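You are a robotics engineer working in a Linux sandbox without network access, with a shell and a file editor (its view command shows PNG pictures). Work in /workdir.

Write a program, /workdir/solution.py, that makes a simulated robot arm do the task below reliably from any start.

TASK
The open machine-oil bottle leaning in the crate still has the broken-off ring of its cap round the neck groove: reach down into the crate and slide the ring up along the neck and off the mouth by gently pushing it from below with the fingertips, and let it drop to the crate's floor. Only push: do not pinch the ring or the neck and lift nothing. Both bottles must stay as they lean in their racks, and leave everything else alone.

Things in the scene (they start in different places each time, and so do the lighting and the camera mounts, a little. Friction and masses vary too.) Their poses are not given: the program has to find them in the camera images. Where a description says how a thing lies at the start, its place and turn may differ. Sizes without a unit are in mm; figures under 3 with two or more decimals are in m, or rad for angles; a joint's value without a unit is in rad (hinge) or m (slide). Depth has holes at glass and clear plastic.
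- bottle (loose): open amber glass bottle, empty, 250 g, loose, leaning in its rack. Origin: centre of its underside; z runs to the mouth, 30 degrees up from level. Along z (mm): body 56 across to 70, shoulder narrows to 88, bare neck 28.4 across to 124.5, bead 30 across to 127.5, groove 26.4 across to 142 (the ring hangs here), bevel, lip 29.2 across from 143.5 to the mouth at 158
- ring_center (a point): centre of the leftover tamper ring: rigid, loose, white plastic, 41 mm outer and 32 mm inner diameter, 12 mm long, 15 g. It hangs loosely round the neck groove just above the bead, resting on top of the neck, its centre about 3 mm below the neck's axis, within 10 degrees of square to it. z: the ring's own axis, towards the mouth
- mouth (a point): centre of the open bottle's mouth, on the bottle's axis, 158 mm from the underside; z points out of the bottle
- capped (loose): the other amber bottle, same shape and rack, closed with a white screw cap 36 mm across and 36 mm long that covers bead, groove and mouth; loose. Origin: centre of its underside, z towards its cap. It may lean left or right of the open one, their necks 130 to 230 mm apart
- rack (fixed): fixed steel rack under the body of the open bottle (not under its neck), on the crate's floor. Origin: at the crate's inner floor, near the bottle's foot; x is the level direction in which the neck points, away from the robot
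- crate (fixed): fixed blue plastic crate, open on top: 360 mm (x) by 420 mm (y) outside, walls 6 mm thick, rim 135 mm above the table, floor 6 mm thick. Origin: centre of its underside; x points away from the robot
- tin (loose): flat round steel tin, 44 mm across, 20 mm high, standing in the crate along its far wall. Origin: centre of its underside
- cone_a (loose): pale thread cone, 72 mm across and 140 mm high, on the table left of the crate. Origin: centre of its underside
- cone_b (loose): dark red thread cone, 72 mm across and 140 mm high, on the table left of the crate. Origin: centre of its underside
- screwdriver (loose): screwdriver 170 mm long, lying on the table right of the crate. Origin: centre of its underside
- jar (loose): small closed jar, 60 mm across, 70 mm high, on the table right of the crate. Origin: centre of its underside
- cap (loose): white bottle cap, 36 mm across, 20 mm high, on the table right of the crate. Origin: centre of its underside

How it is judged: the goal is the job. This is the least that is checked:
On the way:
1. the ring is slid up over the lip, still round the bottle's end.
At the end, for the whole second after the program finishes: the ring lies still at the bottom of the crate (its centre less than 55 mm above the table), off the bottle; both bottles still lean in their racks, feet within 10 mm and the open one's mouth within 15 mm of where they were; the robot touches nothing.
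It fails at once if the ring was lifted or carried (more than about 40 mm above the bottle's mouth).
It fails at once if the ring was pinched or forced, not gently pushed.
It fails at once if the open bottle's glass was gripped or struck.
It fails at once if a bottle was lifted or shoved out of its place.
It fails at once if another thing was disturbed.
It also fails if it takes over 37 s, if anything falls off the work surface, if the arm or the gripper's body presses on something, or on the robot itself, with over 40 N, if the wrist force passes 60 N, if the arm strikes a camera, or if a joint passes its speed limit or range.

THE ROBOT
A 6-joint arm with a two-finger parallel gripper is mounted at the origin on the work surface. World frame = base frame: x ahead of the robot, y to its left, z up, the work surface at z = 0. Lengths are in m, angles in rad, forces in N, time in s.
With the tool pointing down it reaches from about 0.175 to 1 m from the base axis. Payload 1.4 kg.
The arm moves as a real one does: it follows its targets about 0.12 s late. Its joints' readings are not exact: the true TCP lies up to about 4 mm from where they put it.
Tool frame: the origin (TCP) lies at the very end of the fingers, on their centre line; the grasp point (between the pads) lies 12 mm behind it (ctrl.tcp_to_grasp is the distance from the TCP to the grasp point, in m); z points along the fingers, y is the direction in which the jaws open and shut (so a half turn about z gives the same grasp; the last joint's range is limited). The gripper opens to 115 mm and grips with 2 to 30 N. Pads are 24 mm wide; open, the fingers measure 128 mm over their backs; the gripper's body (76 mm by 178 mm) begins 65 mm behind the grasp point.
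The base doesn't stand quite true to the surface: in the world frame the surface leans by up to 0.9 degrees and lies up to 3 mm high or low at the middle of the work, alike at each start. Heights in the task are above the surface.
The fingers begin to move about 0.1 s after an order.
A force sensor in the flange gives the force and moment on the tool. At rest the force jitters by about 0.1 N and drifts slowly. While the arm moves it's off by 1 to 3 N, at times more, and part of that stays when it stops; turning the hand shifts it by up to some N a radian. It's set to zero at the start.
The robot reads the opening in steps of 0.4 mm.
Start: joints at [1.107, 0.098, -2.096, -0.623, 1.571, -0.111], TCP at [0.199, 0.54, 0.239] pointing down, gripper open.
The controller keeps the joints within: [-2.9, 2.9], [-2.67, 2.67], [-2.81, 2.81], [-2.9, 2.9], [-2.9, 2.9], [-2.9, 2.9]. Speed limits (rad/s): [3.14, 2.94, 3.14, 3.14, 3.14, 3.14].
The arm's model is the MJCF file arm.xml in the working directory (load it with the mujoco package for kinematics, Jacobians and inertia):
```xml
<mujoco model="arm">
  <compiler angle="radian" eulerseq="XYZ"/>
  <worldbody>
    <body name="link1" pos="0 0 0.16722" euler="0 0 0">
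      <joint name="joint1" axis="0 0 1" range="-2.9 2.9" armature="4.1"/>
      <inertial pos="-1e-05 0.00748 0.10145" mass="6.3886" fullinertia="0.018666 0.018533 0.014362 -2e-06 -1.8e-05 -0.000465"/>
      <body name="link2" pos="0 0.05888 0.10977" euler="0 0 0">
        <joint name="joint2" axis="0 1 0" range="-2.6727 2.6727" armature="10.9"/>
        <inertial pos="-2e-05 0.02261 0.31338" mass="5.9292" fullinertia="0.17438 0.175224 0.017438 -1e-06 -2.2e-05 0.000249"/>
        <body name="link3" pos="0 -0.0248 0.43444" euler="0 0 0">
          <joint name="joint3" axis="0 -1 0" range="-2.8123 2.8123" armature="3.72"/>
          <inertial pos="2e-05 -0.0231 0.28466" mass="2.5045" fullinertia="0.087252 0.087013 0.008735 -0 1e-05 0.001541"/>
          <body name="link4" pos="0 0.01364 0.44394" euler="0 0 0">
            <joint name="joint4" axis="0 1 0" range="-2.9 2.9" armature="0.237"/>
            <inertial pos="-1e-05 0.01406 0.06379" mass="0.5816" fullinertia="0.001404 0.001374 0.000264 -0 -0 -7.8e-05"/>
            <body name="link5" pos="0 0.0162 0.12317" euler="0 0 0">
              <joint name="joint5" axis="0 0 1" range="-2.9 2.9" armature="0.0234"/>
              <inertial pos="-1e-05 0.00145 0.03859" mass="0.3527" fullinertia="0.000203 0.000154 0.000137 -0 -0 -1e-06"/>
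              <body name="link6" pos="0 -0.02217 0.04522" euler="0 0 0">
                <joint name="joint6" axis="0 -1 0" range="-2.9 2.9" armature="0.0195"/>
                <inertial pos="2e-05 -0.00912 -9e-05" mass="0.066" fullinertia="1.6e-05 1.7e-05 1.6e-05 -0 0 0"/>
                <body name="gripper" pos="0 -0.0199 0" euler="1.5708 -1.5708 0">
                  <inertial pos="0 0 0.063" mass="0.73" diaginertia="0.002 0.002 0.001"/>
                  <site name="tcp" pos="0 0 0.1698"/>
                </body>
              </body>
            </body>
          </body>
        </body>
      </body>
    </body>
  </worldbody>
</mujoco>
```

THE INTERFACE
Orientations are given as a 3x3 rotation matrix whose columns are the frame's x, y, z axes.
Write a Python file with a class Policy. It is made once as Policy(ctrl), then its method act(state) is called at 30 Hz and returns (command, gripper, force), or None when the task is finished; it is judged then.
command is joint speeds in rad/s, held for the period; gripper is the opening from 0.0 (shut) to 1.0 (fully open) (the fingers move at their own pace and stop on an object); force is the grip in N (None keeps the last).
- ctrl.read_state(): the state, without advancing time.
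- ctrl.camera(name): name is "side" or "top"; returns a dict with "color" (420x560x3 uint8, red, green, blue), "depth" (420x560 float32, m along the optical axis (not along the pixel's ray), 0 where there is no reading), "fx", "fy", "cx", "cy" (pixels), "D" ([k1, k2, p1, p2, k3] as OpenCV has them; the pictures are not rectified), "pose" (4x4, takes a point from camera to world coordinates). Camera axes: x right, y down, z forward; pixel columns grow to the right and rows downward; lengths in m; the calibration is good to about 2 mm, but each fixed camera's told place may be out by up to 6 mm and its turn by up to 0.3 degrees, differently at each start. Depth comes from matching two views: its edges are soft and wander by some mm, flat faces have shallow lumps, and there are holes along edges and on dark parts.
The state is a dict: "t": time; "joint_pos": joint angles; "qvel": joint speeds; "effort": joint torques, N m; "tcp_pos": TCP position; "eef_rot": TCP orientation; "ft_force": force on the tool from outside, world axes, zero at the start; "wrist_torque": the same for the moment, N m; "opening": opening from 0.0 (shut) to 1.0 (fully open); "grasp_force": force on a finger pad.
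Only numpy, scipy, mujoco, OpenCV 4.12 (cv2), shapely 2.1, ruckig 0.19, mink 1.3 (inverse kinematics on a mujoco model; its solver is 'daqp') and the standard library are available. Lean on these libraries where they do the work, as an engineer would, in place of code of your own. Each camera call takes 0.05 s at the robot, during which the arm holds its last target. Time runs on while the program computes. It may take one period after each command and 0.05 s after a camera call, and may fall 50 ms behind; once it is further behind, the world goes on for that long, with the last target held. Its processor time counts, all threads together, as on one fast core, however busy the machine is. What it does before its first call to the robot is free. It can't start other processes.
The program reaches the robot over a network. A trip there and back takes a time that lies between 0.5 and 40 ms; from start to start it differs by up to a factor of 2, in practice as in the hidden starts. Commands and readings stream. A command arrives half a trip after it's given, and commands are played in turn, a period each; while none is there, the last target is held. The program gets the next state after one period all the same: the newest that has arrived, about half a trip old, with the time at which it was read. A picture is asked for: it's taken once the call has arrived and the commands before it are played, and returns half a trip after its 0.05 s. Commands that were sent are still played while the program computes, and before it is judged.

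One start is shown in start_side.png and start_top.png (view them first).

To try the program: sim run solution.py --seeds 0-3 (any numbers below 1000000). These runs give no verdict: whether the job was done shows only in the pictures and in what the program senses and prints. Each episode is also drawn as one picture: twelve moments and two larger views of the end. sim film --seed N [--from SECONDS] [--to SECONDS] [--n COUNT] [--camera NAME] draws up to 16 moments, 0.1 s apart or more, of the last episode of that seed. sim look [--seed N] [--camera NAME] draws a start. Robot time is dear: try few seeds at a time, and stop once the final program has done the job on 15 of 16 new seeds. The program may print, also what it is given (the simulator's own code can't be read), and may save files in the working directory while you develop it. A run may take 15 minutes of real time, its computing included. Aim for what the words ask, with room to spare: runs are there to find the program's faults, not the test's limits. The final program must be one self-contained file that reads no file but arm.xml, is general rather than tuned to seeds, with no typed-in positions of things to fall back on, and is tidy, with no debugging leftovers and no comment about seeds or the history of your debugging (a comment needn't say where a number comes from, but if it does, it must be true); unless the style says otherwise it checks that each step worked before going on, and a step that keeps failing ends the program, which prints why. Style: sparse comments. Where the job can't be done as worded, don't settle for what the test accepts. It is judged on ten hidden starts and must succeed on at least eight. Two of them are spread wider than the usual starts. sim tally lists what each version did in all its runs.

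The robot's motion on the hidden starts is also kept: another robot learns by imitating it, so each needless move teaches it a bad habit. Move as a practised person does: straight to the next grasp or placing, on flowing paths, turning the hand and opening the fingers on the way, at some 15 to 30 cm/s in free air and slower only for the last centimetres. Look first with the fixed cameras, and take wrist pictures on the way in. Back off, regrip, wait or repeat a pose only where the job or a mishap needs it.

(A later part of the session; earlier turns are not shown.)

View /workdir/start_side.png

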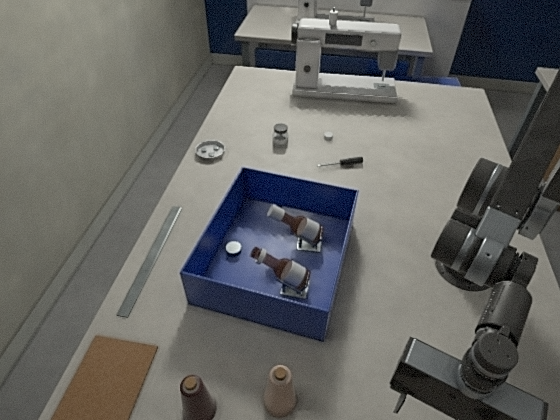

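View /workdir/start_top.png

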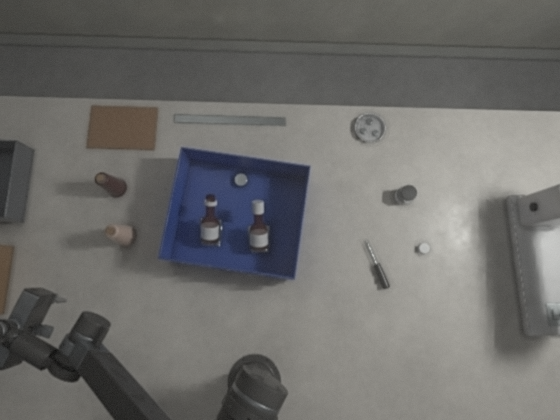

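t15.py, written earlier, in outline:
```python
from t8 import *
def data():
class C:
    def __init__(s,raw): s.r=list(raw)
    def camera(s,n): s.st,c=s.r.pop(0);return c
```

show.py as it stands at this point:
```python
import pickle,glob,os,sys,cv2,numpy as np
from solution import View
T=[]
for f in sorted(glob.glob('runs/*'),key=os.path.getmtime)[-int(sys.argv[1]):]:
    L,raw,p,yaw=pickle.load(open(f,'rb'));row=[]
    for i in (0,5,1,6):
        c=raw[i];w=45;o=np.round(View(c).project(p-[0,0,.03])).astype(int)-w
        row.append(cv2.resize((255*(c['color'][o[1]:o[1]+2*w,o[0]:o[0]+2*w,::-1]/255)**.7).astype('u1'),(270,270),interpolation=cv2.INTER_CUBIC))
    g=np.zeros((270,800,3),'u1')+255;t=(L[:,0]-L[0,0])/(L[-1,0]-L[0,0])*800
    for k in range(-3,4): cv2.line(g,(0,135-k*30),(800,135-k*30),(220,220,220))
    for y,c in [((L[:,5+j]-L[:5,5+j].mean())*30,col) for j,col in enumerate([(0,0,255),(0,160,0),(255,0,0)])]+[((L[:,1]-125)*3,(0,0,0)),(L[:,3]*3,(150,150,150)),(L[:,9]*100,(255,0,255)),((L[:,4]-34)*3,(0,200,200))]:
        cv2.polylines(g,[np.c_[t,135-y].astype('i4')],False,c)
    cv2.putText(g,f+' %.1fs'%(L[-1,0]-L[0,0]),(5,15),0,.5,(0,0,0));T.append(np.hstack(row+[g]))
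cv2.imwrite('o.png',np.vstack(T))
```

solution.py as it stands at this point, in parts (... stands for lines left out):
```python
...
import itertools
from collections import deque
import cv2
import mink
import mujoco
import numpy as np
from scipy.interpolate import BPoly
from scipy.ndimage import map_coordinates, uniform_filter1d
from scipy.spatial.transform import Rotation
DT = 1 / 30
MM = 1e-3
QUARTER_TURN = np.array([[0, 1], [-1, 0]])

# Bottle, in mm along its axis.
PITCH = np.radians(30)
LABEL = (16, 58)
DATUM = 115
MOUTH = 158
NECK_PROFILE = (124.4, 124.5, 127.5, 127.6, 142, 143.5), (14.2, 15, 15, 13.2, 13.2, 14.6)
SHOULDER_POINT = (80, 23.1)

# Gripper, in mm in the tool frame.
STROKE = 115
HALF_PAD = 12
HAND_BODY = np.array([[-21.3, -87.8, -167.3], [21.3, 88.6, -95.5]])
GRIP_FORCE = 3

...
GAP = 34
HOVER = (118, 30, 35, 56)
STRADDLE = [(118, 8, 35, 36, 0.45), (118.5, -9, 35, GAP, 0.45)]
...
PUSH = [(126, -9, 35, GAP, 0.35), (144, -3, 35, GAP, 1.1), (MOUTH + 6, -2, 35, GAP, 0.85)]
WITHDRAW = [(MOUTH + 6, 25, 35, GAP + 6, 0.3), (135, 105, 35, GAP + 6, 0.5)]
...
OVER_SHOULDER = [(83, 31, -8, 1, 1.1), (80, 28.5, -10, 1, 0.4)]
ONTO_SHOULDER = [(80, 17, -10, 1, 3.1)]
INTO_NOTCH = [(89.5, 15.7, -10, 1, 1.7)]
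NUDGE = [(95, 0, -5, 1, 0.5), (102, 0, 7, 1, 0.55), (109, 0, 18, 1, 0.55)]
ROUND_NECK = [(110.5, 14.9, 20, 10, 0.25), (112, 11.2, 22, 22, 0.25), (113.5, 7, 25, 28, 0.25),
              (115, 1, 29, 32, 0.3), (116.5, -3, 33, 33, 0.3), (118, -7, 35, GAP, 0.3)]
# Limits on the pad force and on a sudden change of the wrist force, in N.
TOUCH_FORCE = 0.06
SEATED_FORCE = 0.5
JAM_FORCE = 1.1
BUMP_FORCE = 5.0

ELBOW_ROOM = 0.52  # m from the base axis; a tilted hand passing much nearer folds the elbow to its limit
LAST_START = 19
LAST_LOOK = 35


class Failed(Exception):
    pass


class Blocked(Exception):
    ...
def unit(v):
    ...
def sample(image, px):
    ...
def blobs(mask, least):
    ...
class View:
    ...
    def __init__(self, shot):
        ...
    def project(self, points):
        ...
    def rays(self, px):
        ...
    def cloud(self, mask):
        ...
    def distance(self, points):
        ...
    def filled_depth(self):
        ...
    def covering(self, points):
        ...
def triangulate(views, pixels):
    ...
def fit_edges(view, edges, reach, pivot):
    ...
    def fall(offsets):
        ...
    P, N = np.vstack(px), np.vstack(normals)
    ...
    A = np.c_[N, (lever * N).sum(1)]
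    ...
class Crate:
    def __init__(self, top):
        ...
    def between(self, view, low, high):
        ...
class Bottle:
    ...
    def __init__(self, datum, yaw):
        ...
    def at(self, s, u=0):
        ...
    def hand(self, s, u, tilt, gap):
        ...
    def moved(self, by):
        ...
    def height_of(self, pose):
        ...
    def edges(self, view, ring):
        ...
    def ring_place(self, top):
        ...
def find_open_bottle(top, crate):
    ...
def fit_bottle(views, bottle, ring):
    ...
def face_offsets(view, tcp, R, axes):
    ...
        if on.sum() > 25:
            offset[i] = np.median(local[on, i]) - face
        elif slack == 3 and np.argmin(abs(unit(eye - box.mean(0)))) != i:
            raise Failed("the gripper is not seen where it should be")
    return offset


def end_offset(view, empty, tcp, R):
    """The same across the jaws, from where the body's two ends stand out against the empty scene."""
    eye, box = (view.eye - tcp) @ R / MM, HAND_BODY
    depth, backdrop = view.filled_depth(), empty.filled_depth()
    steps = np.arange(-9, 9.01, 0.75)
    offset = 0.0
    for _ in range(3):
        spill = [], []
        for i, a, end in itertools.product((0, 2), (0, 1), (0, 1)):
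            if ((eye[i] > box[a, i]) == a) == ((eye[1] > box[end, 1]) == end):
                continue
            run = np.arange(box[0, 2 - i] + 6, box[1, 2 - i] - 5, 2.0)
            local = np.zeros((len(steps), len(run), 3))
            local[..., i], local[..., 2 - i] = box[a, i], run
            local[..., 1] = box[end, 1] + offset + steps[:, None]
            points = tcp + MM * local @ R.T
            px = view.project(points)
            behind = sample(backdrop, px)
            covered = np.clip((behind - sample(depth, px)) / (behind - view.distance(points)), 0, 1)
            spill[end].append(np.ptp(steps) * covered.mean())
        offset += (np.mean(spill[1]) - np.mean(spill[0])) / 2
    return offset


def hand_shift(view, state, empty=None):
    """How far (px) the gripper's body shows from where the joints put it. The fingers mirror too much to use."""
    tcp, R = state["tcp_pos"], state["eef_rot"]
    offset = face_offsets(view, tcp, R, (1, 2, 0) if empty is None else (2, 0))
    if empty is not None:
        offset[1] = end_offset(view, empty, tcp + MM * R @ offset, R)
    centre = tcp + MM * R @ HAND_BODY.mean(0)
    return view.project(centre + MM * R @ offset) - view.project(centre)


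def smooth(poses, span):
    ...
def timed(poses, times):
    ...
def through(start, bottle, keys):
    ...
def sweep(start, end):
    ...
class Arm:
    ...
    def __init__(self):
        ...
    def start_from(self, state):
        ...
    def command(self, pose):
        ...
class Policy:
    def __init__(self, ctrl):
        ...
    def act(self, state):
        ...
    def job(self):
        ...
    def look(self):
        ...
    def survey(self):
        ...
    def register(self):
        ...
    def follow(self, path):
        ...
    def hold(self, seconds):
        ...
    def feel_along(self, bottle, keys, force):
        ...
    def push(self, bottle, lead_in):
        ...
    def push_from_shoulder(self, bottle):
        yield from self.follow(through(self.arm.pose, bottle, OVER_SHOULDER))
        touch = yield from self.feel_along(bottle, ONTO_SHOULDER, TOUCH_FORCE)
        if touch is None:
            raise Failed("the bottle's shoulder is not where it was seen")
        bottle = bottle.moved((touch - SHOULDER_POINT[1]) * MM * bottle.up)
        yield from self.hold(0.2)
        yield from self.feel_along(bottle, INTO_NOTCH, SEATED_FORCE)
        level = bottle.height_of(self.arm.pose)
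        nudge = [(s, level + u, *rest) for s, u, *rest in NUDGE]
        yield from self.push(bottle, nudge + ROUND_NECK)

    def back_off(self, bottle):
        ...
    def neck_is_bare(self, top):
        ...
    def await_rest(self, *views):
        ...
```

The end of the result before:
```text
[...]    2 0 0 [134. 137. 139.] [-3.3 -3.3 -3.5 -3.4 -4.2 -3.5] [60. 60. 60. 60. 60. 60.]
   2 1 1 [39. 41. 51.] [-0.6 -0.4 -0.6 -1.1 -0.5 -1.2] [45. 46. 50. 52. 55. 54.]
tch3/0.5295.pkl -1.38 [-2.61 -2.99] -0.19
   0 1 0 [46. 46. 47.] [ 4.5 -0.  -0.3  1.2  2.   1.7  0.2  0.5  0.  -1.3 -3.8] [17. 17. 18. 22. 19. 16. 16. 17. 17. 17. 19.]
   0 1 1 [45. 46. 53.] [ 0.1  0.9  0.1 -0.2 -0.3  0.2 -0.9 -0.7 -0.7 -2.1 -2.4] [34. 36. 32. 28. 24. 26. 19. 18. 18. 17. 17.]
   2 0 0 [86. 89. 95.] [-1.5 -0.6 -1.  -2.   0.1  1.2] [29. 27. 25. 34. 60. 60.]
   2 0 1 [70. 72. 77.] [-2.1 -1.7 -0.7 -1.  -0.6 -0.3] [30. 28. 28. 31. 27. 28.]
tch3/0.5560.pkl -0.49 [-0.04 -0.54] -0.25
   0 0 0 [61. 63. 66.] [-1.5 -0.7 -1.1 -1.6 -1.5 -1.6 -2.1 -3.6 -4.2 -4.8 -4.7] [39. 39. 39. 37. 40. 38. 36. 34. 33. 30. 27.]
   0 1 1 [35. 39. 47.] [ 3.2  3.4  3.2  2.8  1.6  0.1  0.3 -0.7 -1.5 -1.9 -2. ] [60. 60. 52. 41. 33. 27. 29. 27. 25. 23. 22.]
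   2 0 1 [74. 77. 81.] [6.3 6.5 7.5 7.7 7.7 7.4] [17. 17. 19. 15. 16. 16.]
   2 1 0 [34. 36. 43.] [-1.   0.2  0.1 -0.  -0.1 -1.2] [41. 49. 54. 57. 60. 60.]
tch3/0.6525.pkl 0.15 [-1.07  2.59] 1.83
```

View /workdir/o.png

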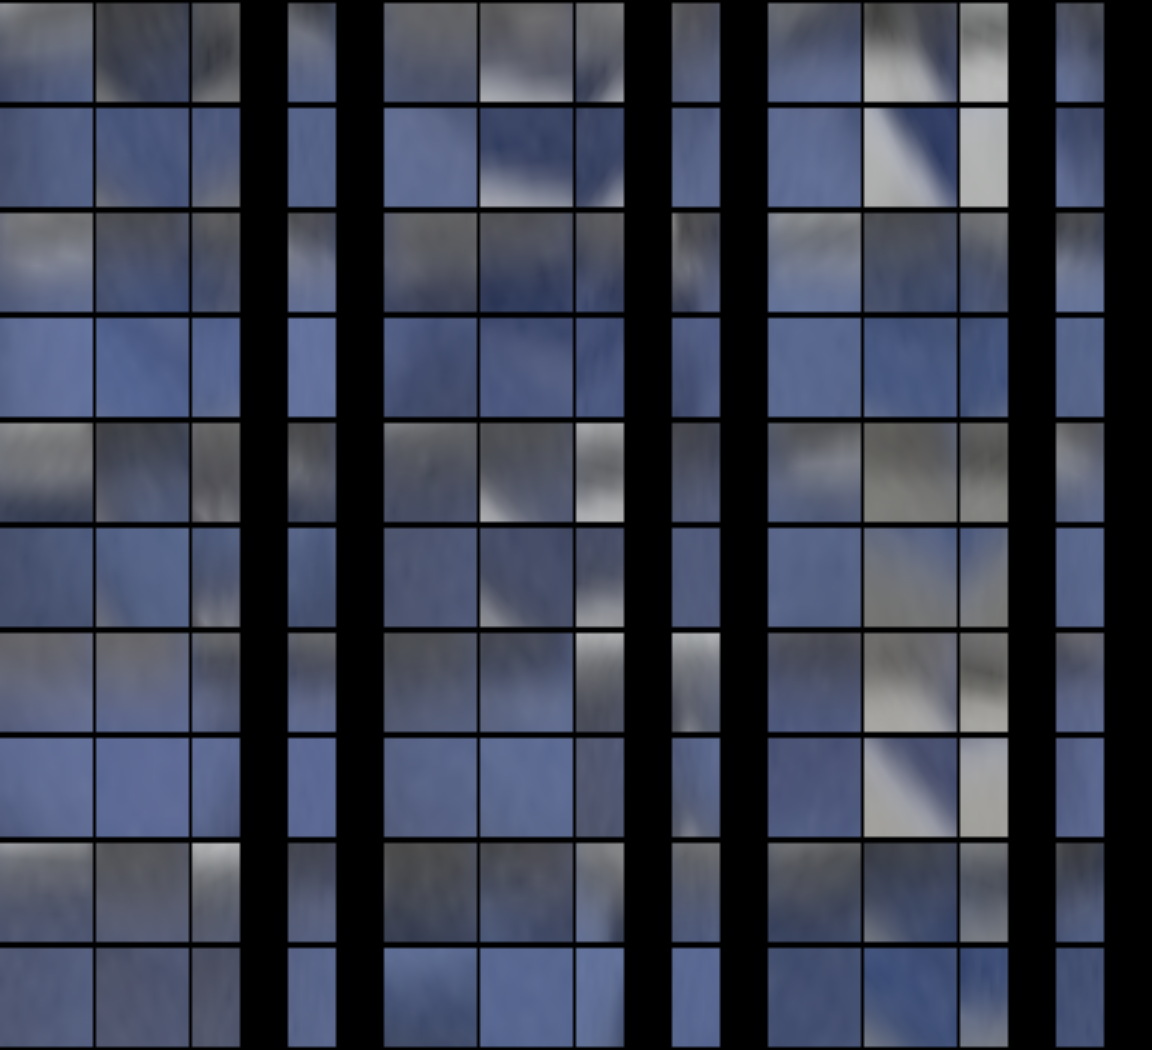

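```bash
cd /workdir && cat > t17.py <<'E'
from t15 import *
def col(view,empty,tcp,R,dbg=None):
    eye, box = (view.eye - tcp) @ R / MM, HAND_BODY
    steps = np.arange(-8, 8.01, 0.5);out=[[],[]]
    for i, a, end in itertools.product((0, 2), (0, 1), (0, 1)):
        if ((eye[i] > box[a, i]) == a) == ((eye[1] > box[end, 1]) == end): continue
        run = np.arange(box[0, 2 - i] + 6, box[1, 2 - i] - 5, 2.0)
        local = np.zeros((len(steps), len(run), 3))
        local[..., i], local[..., 2 - i] = box[a, i], run
        local[..., 1] = box[end, 1] + (2*end-1)*steps[:, None]
        px = view.project(tcp + MM * local @ R.T)
        bl=sample(empty.blue.astype('f4'),px).min(0)>.9; pale=(sample(empty.green,px)[8:].min(0)>110)&(sample(empty.blue.astype('f4'),px)[8:].max(0)<.1)
        for ok,ch,nm in((bl,view.warm,'b'),(pale,-view.green,'p')):
            if ok.sum()<4: continue
            I=sample(ch,px[:,ok]).mean(1);g=I[:-6]-I[6:];s=steps[3:-3];m=np.maximum(g-.5*g.max(),0);pos=(m*s).sum()/m.sum()
            out[end].append((pos,ok.sum(),nm))
            if dbg: print('  ',i,a,end,nm,ok.sum(),'%.1f'%pos,'%.0f'%g.max())
    return out
if __name__=='__main__':
  T=[]
  for f,raw,mid,tp,end in data():
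    P=Policy(C(raw));P.survey();b,ring=P.register();p=b.datum;V=[View(c) for _,c in raw]
    st=raw[2][0];tcp,R=st['tcp_pos'],st['eef_rot']
    o=face_offsets(V[2],tcp,R,(2,0));o[1]=end_offset(V[2],V[0],tcp+MM*R@o,R)
    out=col(V[2],V[0],tcp+MM*R@o,R,1)
    m=[np.average([x[0] for x in q],weights=[x[1] for x in q]) if q else np.nan for q in out]
    print(f,'%.2f'%((mid-p)@b.left*1e3),np.round(m,2),'%.2f'%((m[1]-m[0])/2));T.append(((mid-p)@b.left*1e3,(m[1]-m[0])/2))
  T=np.array(T);T=T[np.isfinite(T[:,1])]
  for k in(-1,-.5,0,.5,.7,1):print(k,np.std(T[:,0]-k*T[:,1]),np.round(T[:,0]-k*T[:,1],1))
E
python t17.py
```

```text
   0 0 1 b 31 0.5 9
   0 1 0 b 28 -1.3 5
   2 1 1 b 16 -0.1 9
tch/0.4989.pkl 0.01 [-1.3   0.32] 0.81
   0 0 1 b 31 0.9 7
   2 0 0 b 8 0.5 6
   2 1 1 b 16 0.4 8
tch/0.5216.pkl -0.25 [0.46 0.72] 0.13
   0 0 1 b 31 -0.3 10
   0 1 0 b 4 -2.3 6
   0 1 0 p 9 -0.4 46
   2 0 0 p 16 0.3 43
   2 1 1 b 16 -0.1 8
tch/0.5721.pkl 0.88 [-0.28 -0.22] 0.03
   0 0 0 b 31 1.4 10
   0 1 1 b 31 -0.9 10
   2 0 1 b 16 -1.4 9
   2 1 0 b 16 0.7 10
tch2/0.5016.pkl -0.41 [ 1.17 -1.07] -1.12
   0 0 0 b 31 1.7 5
   0 1 1 b 31 -0.3 8
   2 0 1 b 16 0.6 9
   2 1 0 b 16 1.3 7
tch2/0.5089.pkl -0.68 [ 1.6  -0.01] -0.81
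   0 0 0 b 31 1.2 12
   0 1 1 b 31 -0.8 7
   2 0 1 b 16 -0.5 9
   2 1 0 b 16 0.2 12
tch2/0.5331.pkl 0.71 [ 0.85 -0.69] -0.77
   0 0 1 b 31 2.7 6
   0 1 0 b 27 -1.1 6
   2 1 1 b 16 2.0 5
tch2/0.5564.pkl 0.69 [-1.12  2.48] 1.80
   0 0 1 b 31 0.7 5
   0 1 0 b 15 -0.8 6
   2 1 1 b 16 0.5 6
tch2/0.5804.pkl -0.10 [-0.76  0.64] 0.70
   0 0 0 b 31 1.0 8
   2 1 0 b 16 0.8 9
tch2/0.5880.pkl 0.22 [0.9 nan] nan
   0 1 0 b 31 -0.0 9
   0 1 1 b 31 0.6 11
   2 0 0 b 16 -0.5 8
   2 0 1 b 16 0.5 11
tch2/0.6130.pkl 0.09 [-0.19  0.59] 0.39
   0 1 0 b 31 0.4 7
   0 1 1 b 31 -0.9 7
   2 0 0 b 16 2.1 3
   2 0 1 b 10 -1.6 4
tch2/0.6182.pkl -0.90 [ 0.97 -1.04] -1.01
   0 0 0 b 31 -0.1 8
   0 1 1 p 5 0.9 27
   2 0 1 p 16 2.3 43
   2 1 0 b 16 -1.0 10
tch3/0.5107.pkl 2.62 [-0.43  1.95] 1.19
   0 0 1 b 31 0.1 6
   0 1 0 b 31 1.2 6
   2 0 0 b 16 2.6 5
   2 1 1 b 16 -0.7 7
tch3/0.5295.pkl -1.38 [ 1.67 -0.18] -0.92
   0 1 0 b 31 0.7 5
   0 1 1 b 31 -0.2 7
   2 0 0 b 16 1.0 9
   2 0 1 b 16 0.3 9
tch3/0.5560.pkl -0.49 [ 0.84 -0.05] -0.44
   0 0 0 b 31 1.3 7
   0 1 1 b 26 -2.1 7
   2 1 0 b 16 -0.2 9
tch3/0.6525.pkl 0.15 [ 0.81 -2.06] -1.43
-1 1.66260645312875 [ 0.8 -0.1  0.9 -1.5 -1.5 -0.1  2.5  0.6  0.5 -1.9  3.8 -2.3 -0.9 -1.3]
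-0.5 1.2635107532796404 [ 0.4 -0.2  0.9 -1.  -1.1  0.3  1.6  0.2  0.3 -1.4  3.2 -1.8 -0.7 -0.6]
0 0.9338450739648148 [ 0.  -0.3  0.9 -0.4 -0.7  0.7  0.7 -0.1  0.1 -0.9  2.6 -1.4 -0.5  0.1]
0.5 0.7688184529071613 [-0.4 -0.3  0.9  0.2 -0.3  1.1 -0.2 -0.5 -0.1 -0.4  2.  -0.9 -0.3  0.9]
0.7 0.7764290876008225 [-0.6 -0.3  0.9  0.4 -0.1  1.3 -0.6 -0.6 -0.2 -0.2  1.8 -0.7 -0.2  1.2]
1 0.8680466564303537 [-0.8 -0.4  0.9  0.7  0.1  1.5 -1.1 -0.8 -0.3  0.1  1.4 -0.5 -0.   1.6]
```

```bash
cd /workdir && cp solution.py sol_v1.py && python - <<'E'
s=open('solution.py').read()
a=s.index('def end_offset');b=s.index('def hand_shift')
s=s[:a]+'''def end_strips(eye, steps):
    """Points across the outline of each end of the gripper's body, running outward, in the tool frame."""
    box = HAND_BODY
    for i, a, end in itertools.product((0, 2), (0, 1), (0, 1)):
        if ((eye[i] > box[a, i]) == a) != ((eye[1] > box[end, 1]) == end):
            run = np.arange(box[0, 2 - i] + 6, box[1, 2 - i] - 5, 2.0)
            local = np.zeros((len(steps), len(run), 3))
            local[..., i], local[..., 2 - i] = box[a, i], run
            local[..., 1] = box[end, 1] + (2 * end - 1) * steps[:, None]
            yield end, local


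def end_offset(view, empty, tcp, R):
    """The same across the jaws, from where the body's two ends stand out in depth and in colour."""
    depth, backdrop = view.filled_depth(), empty.filled_depth()
    contrasts = (empty.blue, view.warm), (~empty.blue & (empty.green > 110), -view.green)
    steps = np.arange(-9, 9.01, 0.5)
    strips = list(end_strips((view.eye - tcp) @ R / MM, steps))
    offset = 0.0
    for _ in range(3):
        spill = [], []
        for end, local in strips:
            points = tcp + MM * (local + [0, offset, 0]) @ R.T
            px = view.project(points)
            behind = sample(backdrop, px)
            covered = np.clip((behind - sample(depth, px)) / (behind - view.distance(points)), 0, 1)
            spill[end].append(np.ptp(steps) * covered.mean())
        offset += (np.mean(spill[1]) - np.mean(spill[0])) / 2
    spill = [], []
    for (end, local), (plain, channel) in itertools.product(strips, contrasts):
        px = view.project(tcp + MM * (local + [0, offset, 0]) @ R.T)
        px = px[:, sample(plain, px[8:]).all(0)]
        if px.shape[1] > 3:
            profile = sample(channel, px).mean(1)
            fall = profile[:-6] - profile[6:]
            spill[end].extend([np.average(steps[3:-3], weights=np.maximum(fall - fall.max() / 2, 1e-9))] * px.shape[1])
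    if all(spill):
        offset += np.clip((np.mean(spill[1]) - np.mean(spill[0])) / 2, -2, 2) / 2
    return offset


'''+s[b:]
open('solution.py','w').write(s)
E
python t15.py | cut -c1-70; cat > t18.py <<'E'
from t15 import *
import time
E=[]
for f,raw,mid,tp,end in data():
    P=Policy(C(raw));P.survey();t=time.process_time();b,ring=P.register();E.append((mid-b.datum)@b.left*1e3);t=time.process_time()-t
print(np.round(E,1),np.std(E),t)
E
python t18.py
```

```text
tch/0.4989.pkl [0.5  0.21] 7.0 [-0.33 -1.76   nan] [ 1.47 -0.34] [ 1.4
tch/0.5216.pkl [0.52 0.13] 19.0 [-0.25 -0.1    nan] [-0.57 -2.34] [-0.
tch/0.5721.pkl [0.57 0.23] -18.0 [0.95 0.7   nan] [0.15 0.08] [0.15 0.
tch2/0.5016.pkl [ 0.5  -0.22] -11.0 [0.44  nan  nan] [-0.67 -1.1 ] [-0
tch2/0.5089.pkl [ 0.51 -0.2 ] -24.0 [-0.31   nan  0.63] [-0.3  -2.13] 
tch2/0.5331.pkl [ 0.53 -0.11] 13.0 [ 1.11 -0.21 -0.18] [-3.25  2.16] [
tch2/0.5564.pkl [0.55 0.02] -22.0 [-0.07 -1.48  0.32] [0.47 1.41] [0.5
tch2/0.5804.pkl [0.58 0.07] -9.0 [-0.43 -2.21 -1.42] [0.99 0.99] [0.89
tch2/0.5880.pkl [ 0.59 -0.22] -5.0 [0.22 1.2  0.58] [ 1.41 -0.09] [ 1.
tch2/0.6130.pkl [0.61 0.03] -2.0 [-0.21 -1.34 -0.49] [0.77 1.07] [0.74
tch2/0.6182.pkl [0.62 0.04] 24.0 [-0.38 -0.04  0.78] [-0.01  0.24] [0.
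tch3/0.5107.pkl [ 0.51 -0.18] 14.0 [1.55 1.67 0.4 ] [ 0.7  -0.44] [ 0.
tch3/0.5295.pkl [0.53 0.08] 4.0 [-0.73 -1.91  0.13] [ 1.11 -0.18] [ 1.
tch3/0.5560.pkl [ 0.56 -0.06] -10.0 [-0.27 -3.13 -1.43] [-1.01 -0.47] 
tch3/0.6525.pkl [ 0.65 -0.12] 11.0 [0.99 2.37 2.29] [ 0.48 -0.05] [0.5
[-0.3 -0.3  0.9  0.4 -0.3  1.1 -0.1 -0.4  0.2 -0.2 -0.4  1.5 -0.7 -0.3  1. ] 0.6663664312038817 0.11049540199999974
```

```bash
cd /workdir && python - <<'E'
s=open('solution.py').read()
s=s.replace("SHOULDER_POINT = (80, 23.1)\n","SHOULDER_RADIUS, SHOULDER_SLOPE = 23.1, 0.7  # at s = 80\n")
s=s.replace("""        bottle = bottle.moved((touch - SHOULDER_POINT[1]) * MM * bottle.up)
""","""        # What error is left lies mostly along the top camera's line of sight.
        sight = self.empty[0].eye - bottle.datum
        bottle = bottle.moved(sight * (touch - SHOULDER_RADIUS) * MM / (sight @ (bottle.up + SHOULDER_SLOPE * bottle.axis)))
""")
open('solution.py','w').write(s)
E
cat solution.py log.py > d3.py; sim run d3.py --seeds 42,90,82,92 | grep -v drawn; python show.py 4
```

View /workdir/o.png

```text
seed 42: ran (17.64 s)
  peaks (forces smoothed over 0.04 s; joint_speed as a share of its limit): {'wrist_N': 1.59, 'joint_speed': 0.29}
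  printed:
    reg t 4.14 94.0 [ 0.5105 -0.1839  0.1069] [-0.5  1.7 -3.1]
    the ring lies below the groove
    touch 25.36673837851185 t 7.33
    touch 17.620436623117257 t 9.17
    the ring lies on the crate's floor
    grasp 0.66 at s 91
seed 90: ran (17.98 s)
  peaks (forces smoothed over 0.04 s; joint_speed as a share of its limit): {'wrist_N': 1.66, 'joint_speed': 0.42}
  printed:
    reg t 3.34 96.5 [0.5296 0.0772 0.1078] [-0.2  4.  -1.4]
    the ring lies below the groove
    touch 21.479387388447197 t 7.57
    touch 16.927976299278985 t 9.50
    the ring lies on the crate's floor
    grasp 1.01 at s 116
seed 82: ran (17.68 s)
  peaks (forces smoothed over 0.04 s; joint_speed as a share of its limit): {'wrist_N': 1.84, 'joint_speed': 0.34}
  printed:
    reg t 3.84 95.5 [ 0.6437 -0.0326  0.1056] [ 8.5  2.3 -4.9]
    the ring lies below the groove
    touch 24.224363486573562 t 7.33
    touch 17.364468684511692 t 9.20
    the ring lies on the crate's floor
    grasp 0.79 at s 91
seed 92: ran (18.77 s)
  peaks (forces smoothed over 0.04 s; joint_speed as a share of its limit): {'wrist_N': 2.18, 'joint_speed': 0.4}
  printed:
    reg t 4.01 93.0 [ 0.5515 -0.1492  0.1099] [ 5.8 -6.2 -2.6]
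    the ring lies below the groove
    touch 20.127967157672764 t 8.59
    touch 17.898298309413608 t 10.29
    the ring lies on the crate's floor
    grasp 1.03 at s 83
4 run
```

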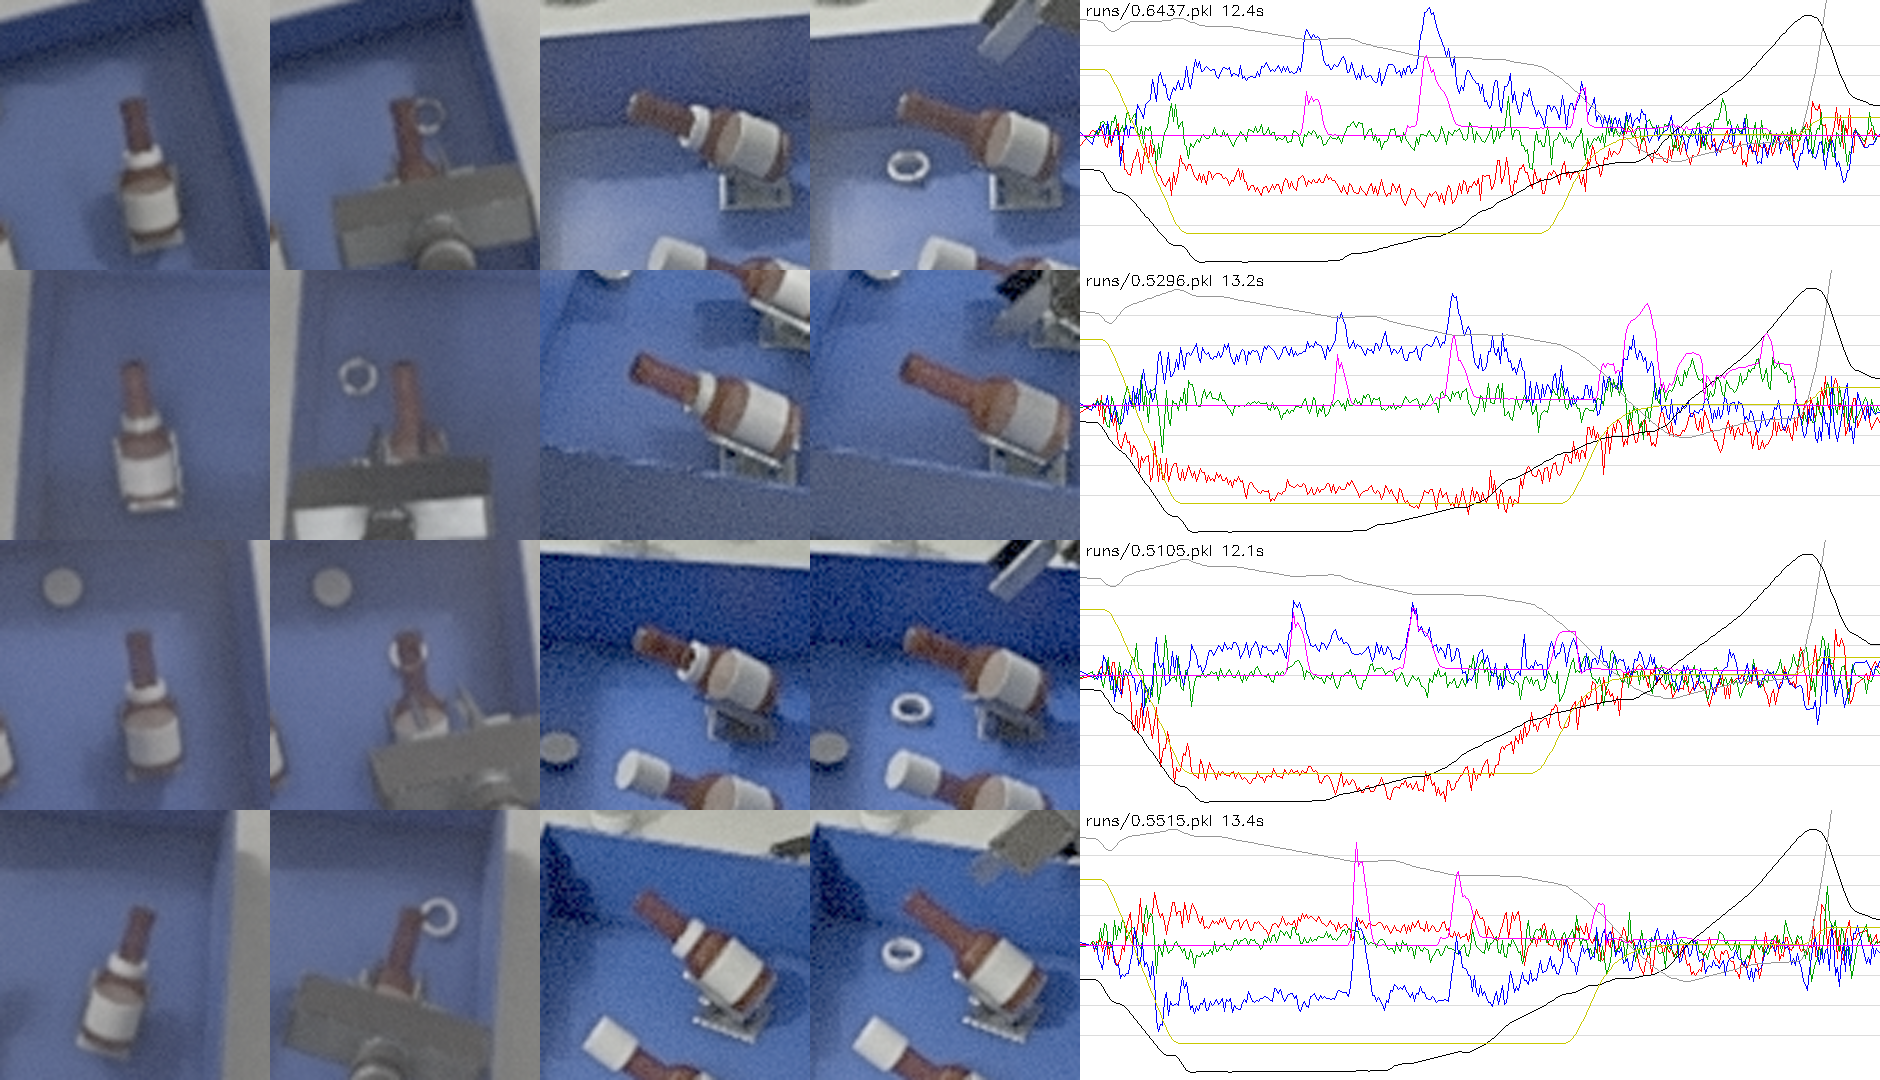

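```bash
cd /workdir && python - <<'E'
s=open('solution.py').read()
s=s.replace("""        bottle = bottle.moved(sight * (touch - SHOULDER_RADIUS) * MM / (sight @ (bottle.up + SHOULDER_SLOPE * bottle.axis)))
""","""        normal = bottle.up + SHOULDER_SLOPE * bottle.axis
        bottle = bottle.moved((touch - SHOULDER_RADIUS) * MM * sight / (sight @ normal))
""")
s=s.replace("""            spill[end].extend([np.average(steps[3:-3], weights=np.maximum(fall - fall.max() / 2, 1e-9))] * px.shape[1])
""","""            edge = np.average(steps[3:-3], weights=np.maximum(fall - fall.max() / 2, 1e-9))
            spill[end].extend([edge] * px.shape[1])
""")
s=s.replace("LAST_START = 19\nLAST_LOOK = 35\n","LAST_START, LAST_LOOK = 19, 35  # s\n")
open('solution.py','w').write(s)
import re
for n in set(re.findall(r'^(?:def |class |    def )?([A-Za-z_]\w+)',s,re.M))|set(re.findall(r'\b[A-Z_]{3,}\b',s)):
    if len(re.findall(r'\b'+n+r'\b',s))<2 and n[0].isupper(): print('once',n)
print(max(map(len,s.splitlines())))
E
sim run solution.py --seeds 100-103
```

```text
once ZYX
once CC_STAT_AREA
once Policy
120
seed 100: ran (18.18 s)
  peaks (forces smoothed over 0.04 s; joint_speed as a share of its limit): {'wrist_N': 1.95, 'joint_speed': 0.42}
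  printed:
    the ring lies below the groove
    the ring lies on the crate's floor
seed 101: ran (10.44 s)
  peaks (forces smoothed over 0.04 s; joint_speed as a share of its limit): {'wrist_N': 0.84, 'joint_speed': 0.26}
  printed:
    the ring lies on the crate's floor
seed 102: ran (10.52 s)
  peaks (forces smoothed over 0.04 s; joint_speed as a share of its limit): {'wrist_N': 0.83, 'joint_speed': 0.2}
  printed:
    the ring lies on the crate's floor
seed 103: ran (9.97 s)
  peaks (forces smoothed over 0.04 s; joint_speed as a share of its limit): {'wrist_N': 0.84, 'joint_speed': 0.23}
  printed:
    the ring lies on the crate's floor
seed 100 drawn, picture: /workdir/pics/film_68_100.png
seed 101 drawn, picture: /workdir/pics/film_68_101.png
seed 102 drawn, picture: /workdir/pics/film_68_102.png
seed 103 drawn, picture: /workdir/pics/film_68_103.png
4 run
```

View /workdir/pics/film_68_101.png

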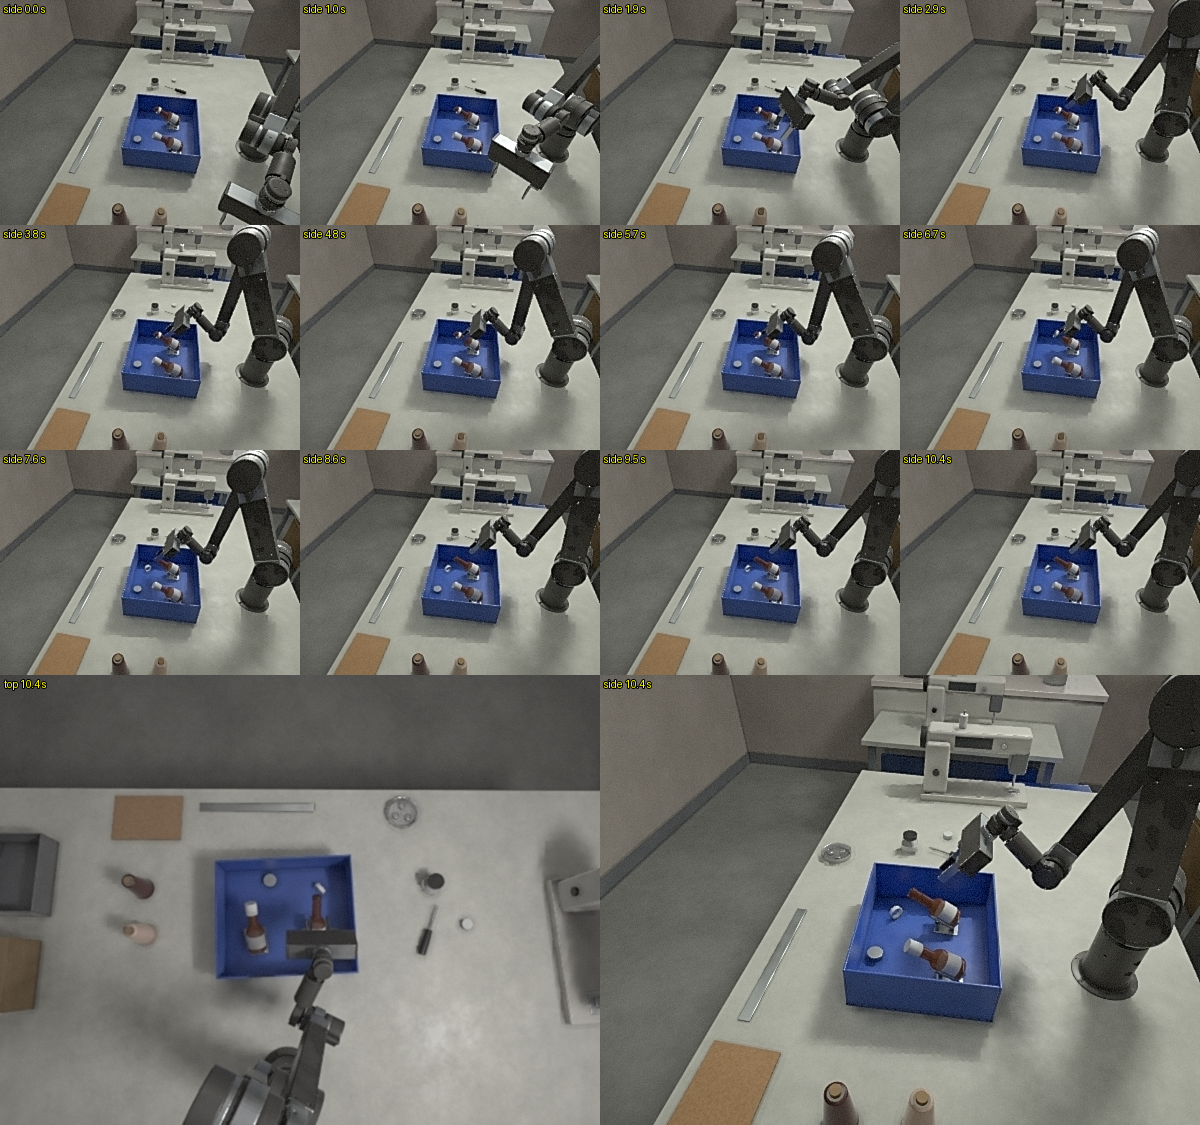

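```bash
cd /workdir && sim run solution.py --seeds 104-109 | grep -v drawn
```

```text
seed 104: ran (9.37 s)
  peaks (forces smoothed over 0.04 s; joint_speed as a share of its limit): {'wrist_N': 0.84, 'joint_speed': 0.26}
  printed:
    the ring lies on the crate's floor
seed 105: ran (9.74 s)
  peaks (forces smoothed over 0.04 s; joint_speed as a share of its limit): {'wrist_N': 0.84, 'joint_speed': 0.26}
  printed:
    the ring lies on the crate's floor
seed 106: ran (9.91 s)
  peaks (forces smoothed over 0.04 s; joint_speed as a share of its limit): {'wrist_N': 0.84, 'joint_speed': 0.24}
  printed:
    the ring lies on the crate's floor
seed 107: ran (10.14 s)
  peaks (forces smoothed over 0.04 s; joint_speed as a share of its limit): {'wrist_N': 0.84, 'joint_speed': 0.24}
  printed:
    the ring lies on the crate's floor
seed 108: ran (10.31 s)
  peaks (forces smoothed over 0.04 s; joint_speed as a share of its limit): {'wrist_N': 0.84, 'joint_speed': 0.2}
  printed:
    the ring is off, but out of sight
seed 109: ran (9.24 s)
  peaks (forces smoothed over 0.04 s; joint_speed as a share of its limit): {'wrist_N': 0.85, 'joint_speed': 0.3}
  printed:
    the ring lies on the crate's floor
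6 run
```

```bash
cd /workdir && sim run solution.py --seeds 110-115 | grep -v drawn; cat > mont.py <<'E'
import cv2,glob,sys,numpy as np
T=[]
for s in range(int(sys.argv[1]),int(sys.argv[2])+1):
    im=cv2.imread(sorted(glob.glob('pics/film_*_%d.png'%s))[-1])
    a=cv2.resize(im[75:195,105:225],(300,300),interpolation=cv2.INTER_CUBIC);b=cv2.resize(im[675+150:675+390,810:1050],(300,300),interpolation=cv2.INTER_CUBIC);c=cv2.resize(im[675+130:675+350,190:410],(300,300),interpolation=cv2.INTER_CUBIC)
    t=np.hstack([a,b,c]);cv2.putText(t,str(s),(5,20),0,.7,(0,0,255),2);T.append(t)
cv2.imwrite(sys.argv[3],np.vstack([np.hstack(T[i:i+2]) for i in range(0,len(T),2)]))
E
python mont.py 100 107 o.png; python mont.py 108 115 o2.png
```

View /workdir/o.png

View /workdir/o2.png

```text
seed 110: ran (9.47 s)
  peaks (forces smoothed over 0.04 s; joint_speed as a share of its limit): {'wrist_N': 0.83, 'joint_speed': 0.27}
  printed:
    the ring lies on the crate's floor
seed 111: ran (9.58 s)
  peaks (forces smoothed over 0.04 s; joint_speed as a share of its limit): {'wrist_N': 0.85, 'joint_speed': 0.29}
  printed:
    the ring lies on the crate's floor
seed 112: ran (10.01 s)
  peaks (forces smoothed over 0.04 s; joint_speed as a share of its limit): {'wrist_N': 0.84, 'joint_speed': 0.22}
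  printed:
    the ring lies on the crate's floor
seed 113: ran (10.47 s)
  peaks (forces smoothed over 0.04 s; joint_speed as a share of its limit): {'wrist_N': 0.84, 'joint_speed': 0.2}
  printed:
    the ring lies on the crate's floor
seed 114: ran (9.88 s)
  peaks (forces smoothed over 0.04 s; joint_speed as a share of its limit): {'wrist_N': 0.84, 'joint_speed': 0.26}
  printed:
    the ring lies on the crate's floor
seed 115: ran (10.3 s)
  peaks (forces smoothed over 0.04 s; joint_speed as a share of its limit): {'wrist_N': 0.84, 'joint_speed': 0.24}
  printed:
    the ring is off, but out of sight
6 run
```

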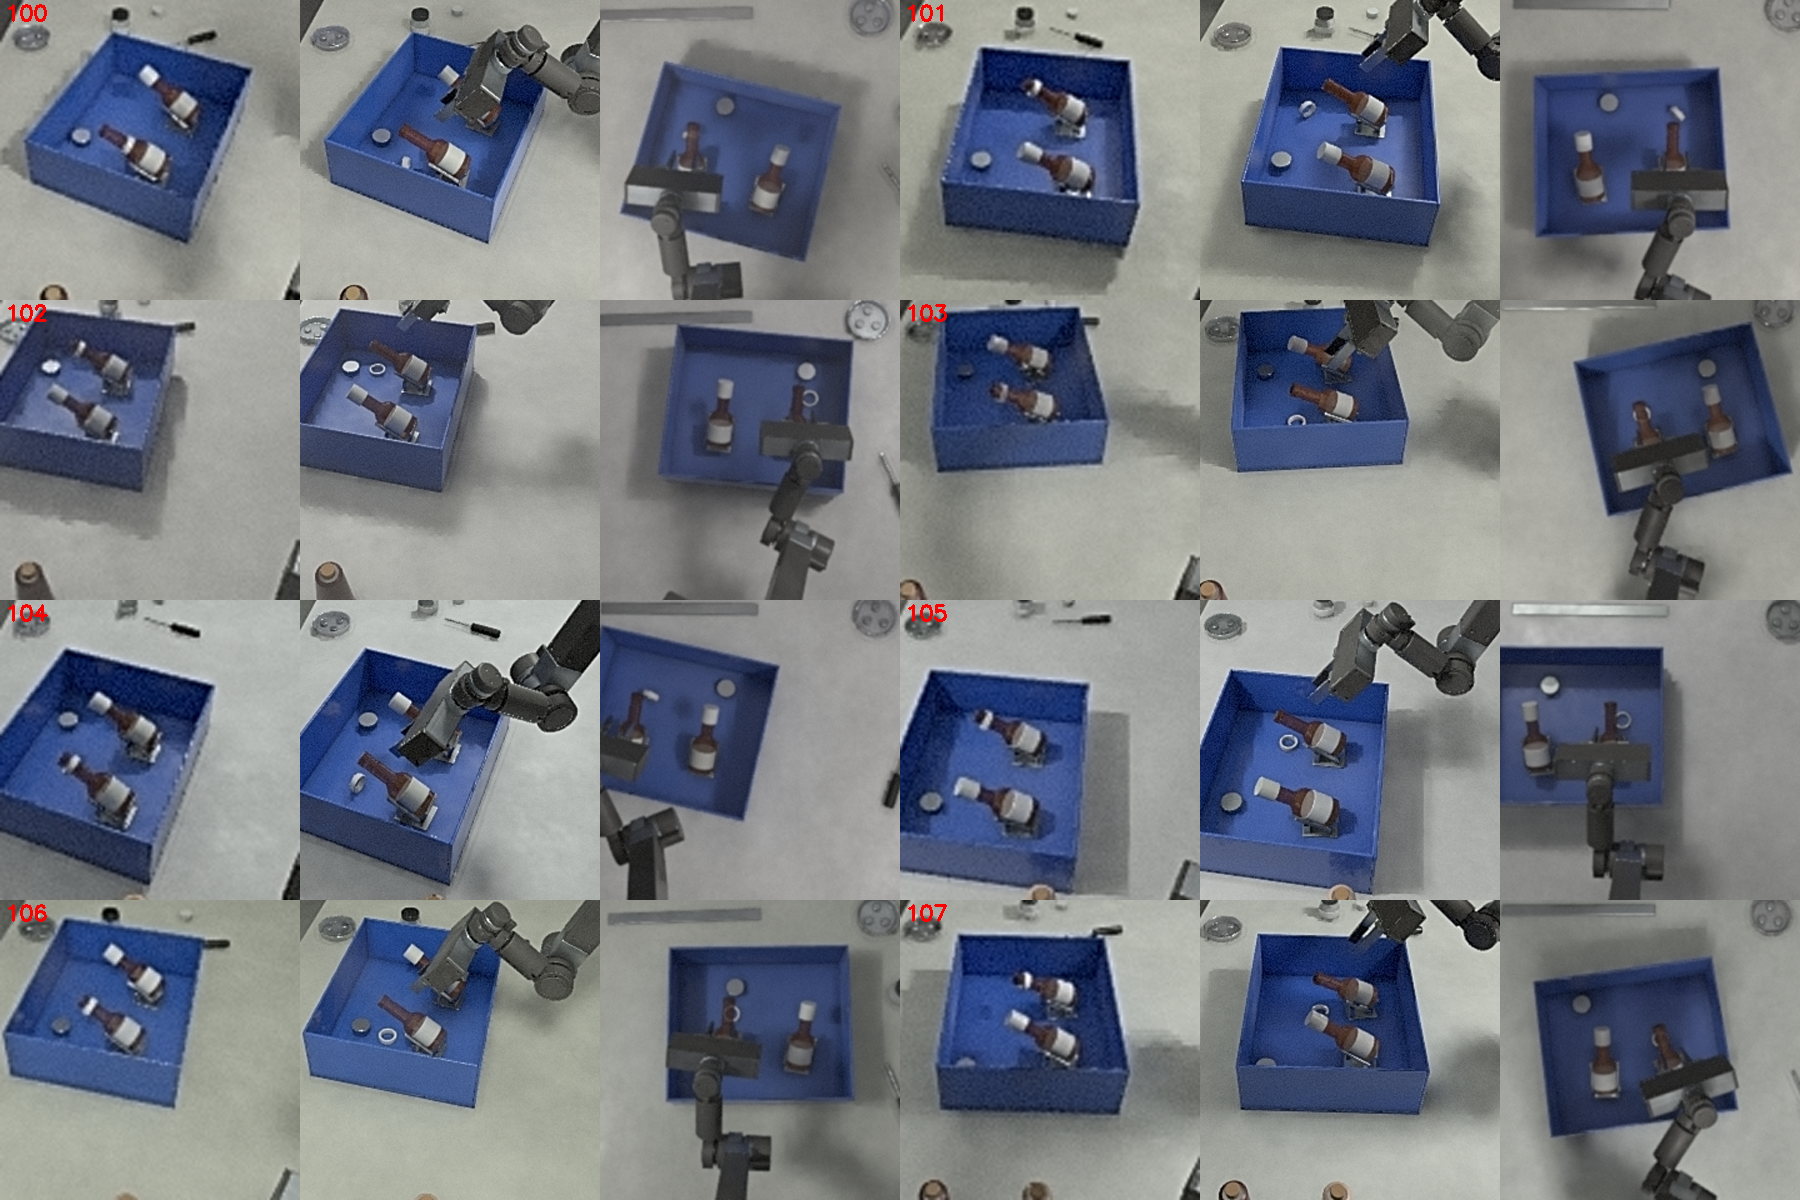

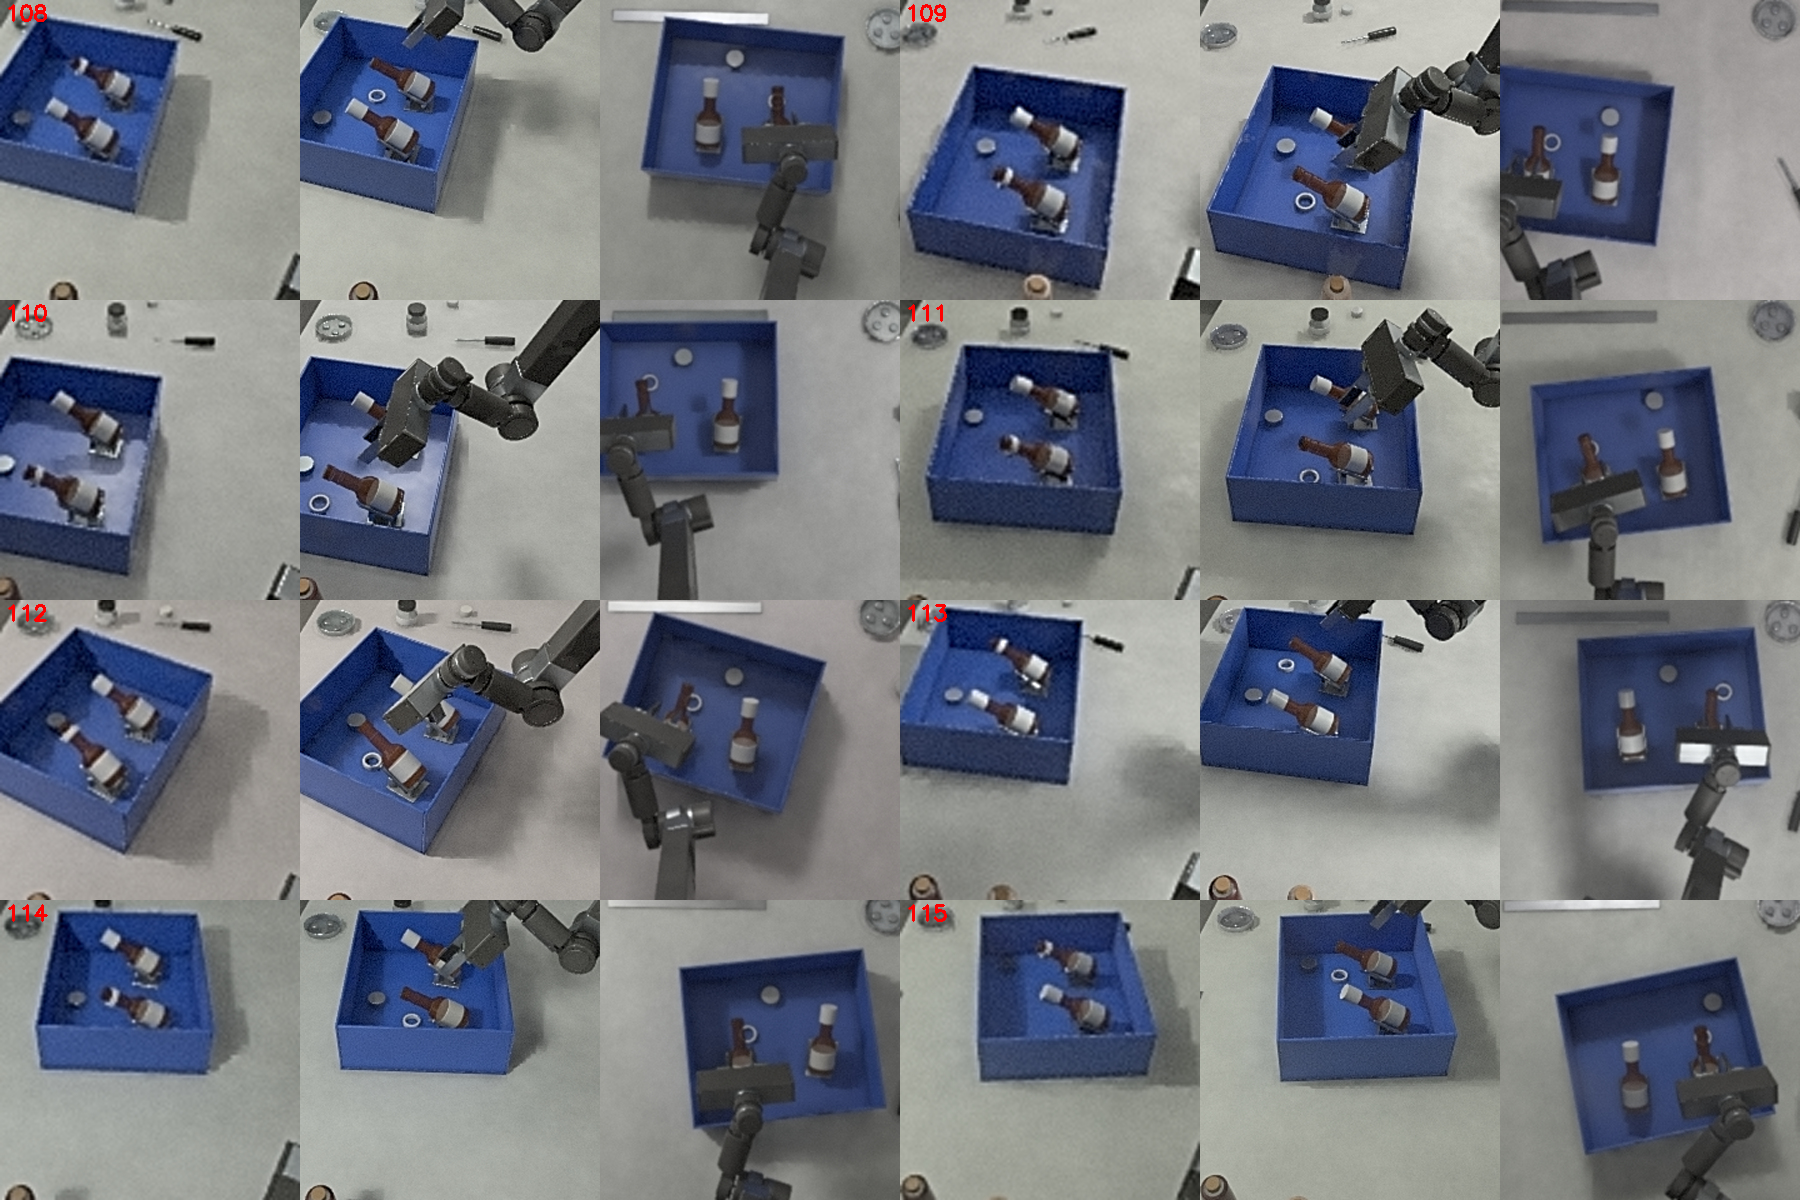

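```bash
cd /workdir && sim tally | tail -5; grep -n "#\|open(\|seed" solution.py
```

```text
version 11, d3.py: 6 runs, on seeds 4,42,46,50,90-91; peak wrist force 7 N, highest fall 71 mm
version 12, d3.py: 6 runs, on seeds 4,42,67,70,81,90; peak wrist force 4 N, highest fall 87 mm
version 13, d4.py: 4 runs, on seeds 42,46,67,90; peak wrist force 1 N, highest fall 0 mm
version 14, d3.py: 4 runs, on seeds 42,82,90,92; peak wrist force 2 N, highest fall 85 mm
version 15, solution.py as it stands: 16 runs, on seeds 100-115; peak wrist force 2 N, highest fall 83 mm
22:# Bottle, in mm along its axis.
28:SHOULDER_RADIUS, SHOULDER_SLOPE = 23.1, 0.7  # at s = 80
30:# Gripper, in mm in the tool frame.
36:# Paths as (s, u, tilt in degrees, finger gap, seconds); see Bottle.hand.
40:# The tips rise while the ring climbs the bevel, so that their friction does not hold it down.
43:# For a ring that has slipped down to the shoulder: nudge its top edge with shut fingers until they
44:# have room, open them round the neck behind it, and take it over the bead.
52:# Limits on the pad force and on a sudden change of the wrist force, in N.
58:ELBOW_ROOM = 0.52  # m from the base axis; a tilted hand passing much nearer folds the elbow to its limit
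59:LAST_START, LAST_LOOK = 19, 35  # s
496:        # What error is left lies mostly along the top camera's line of sight.
```

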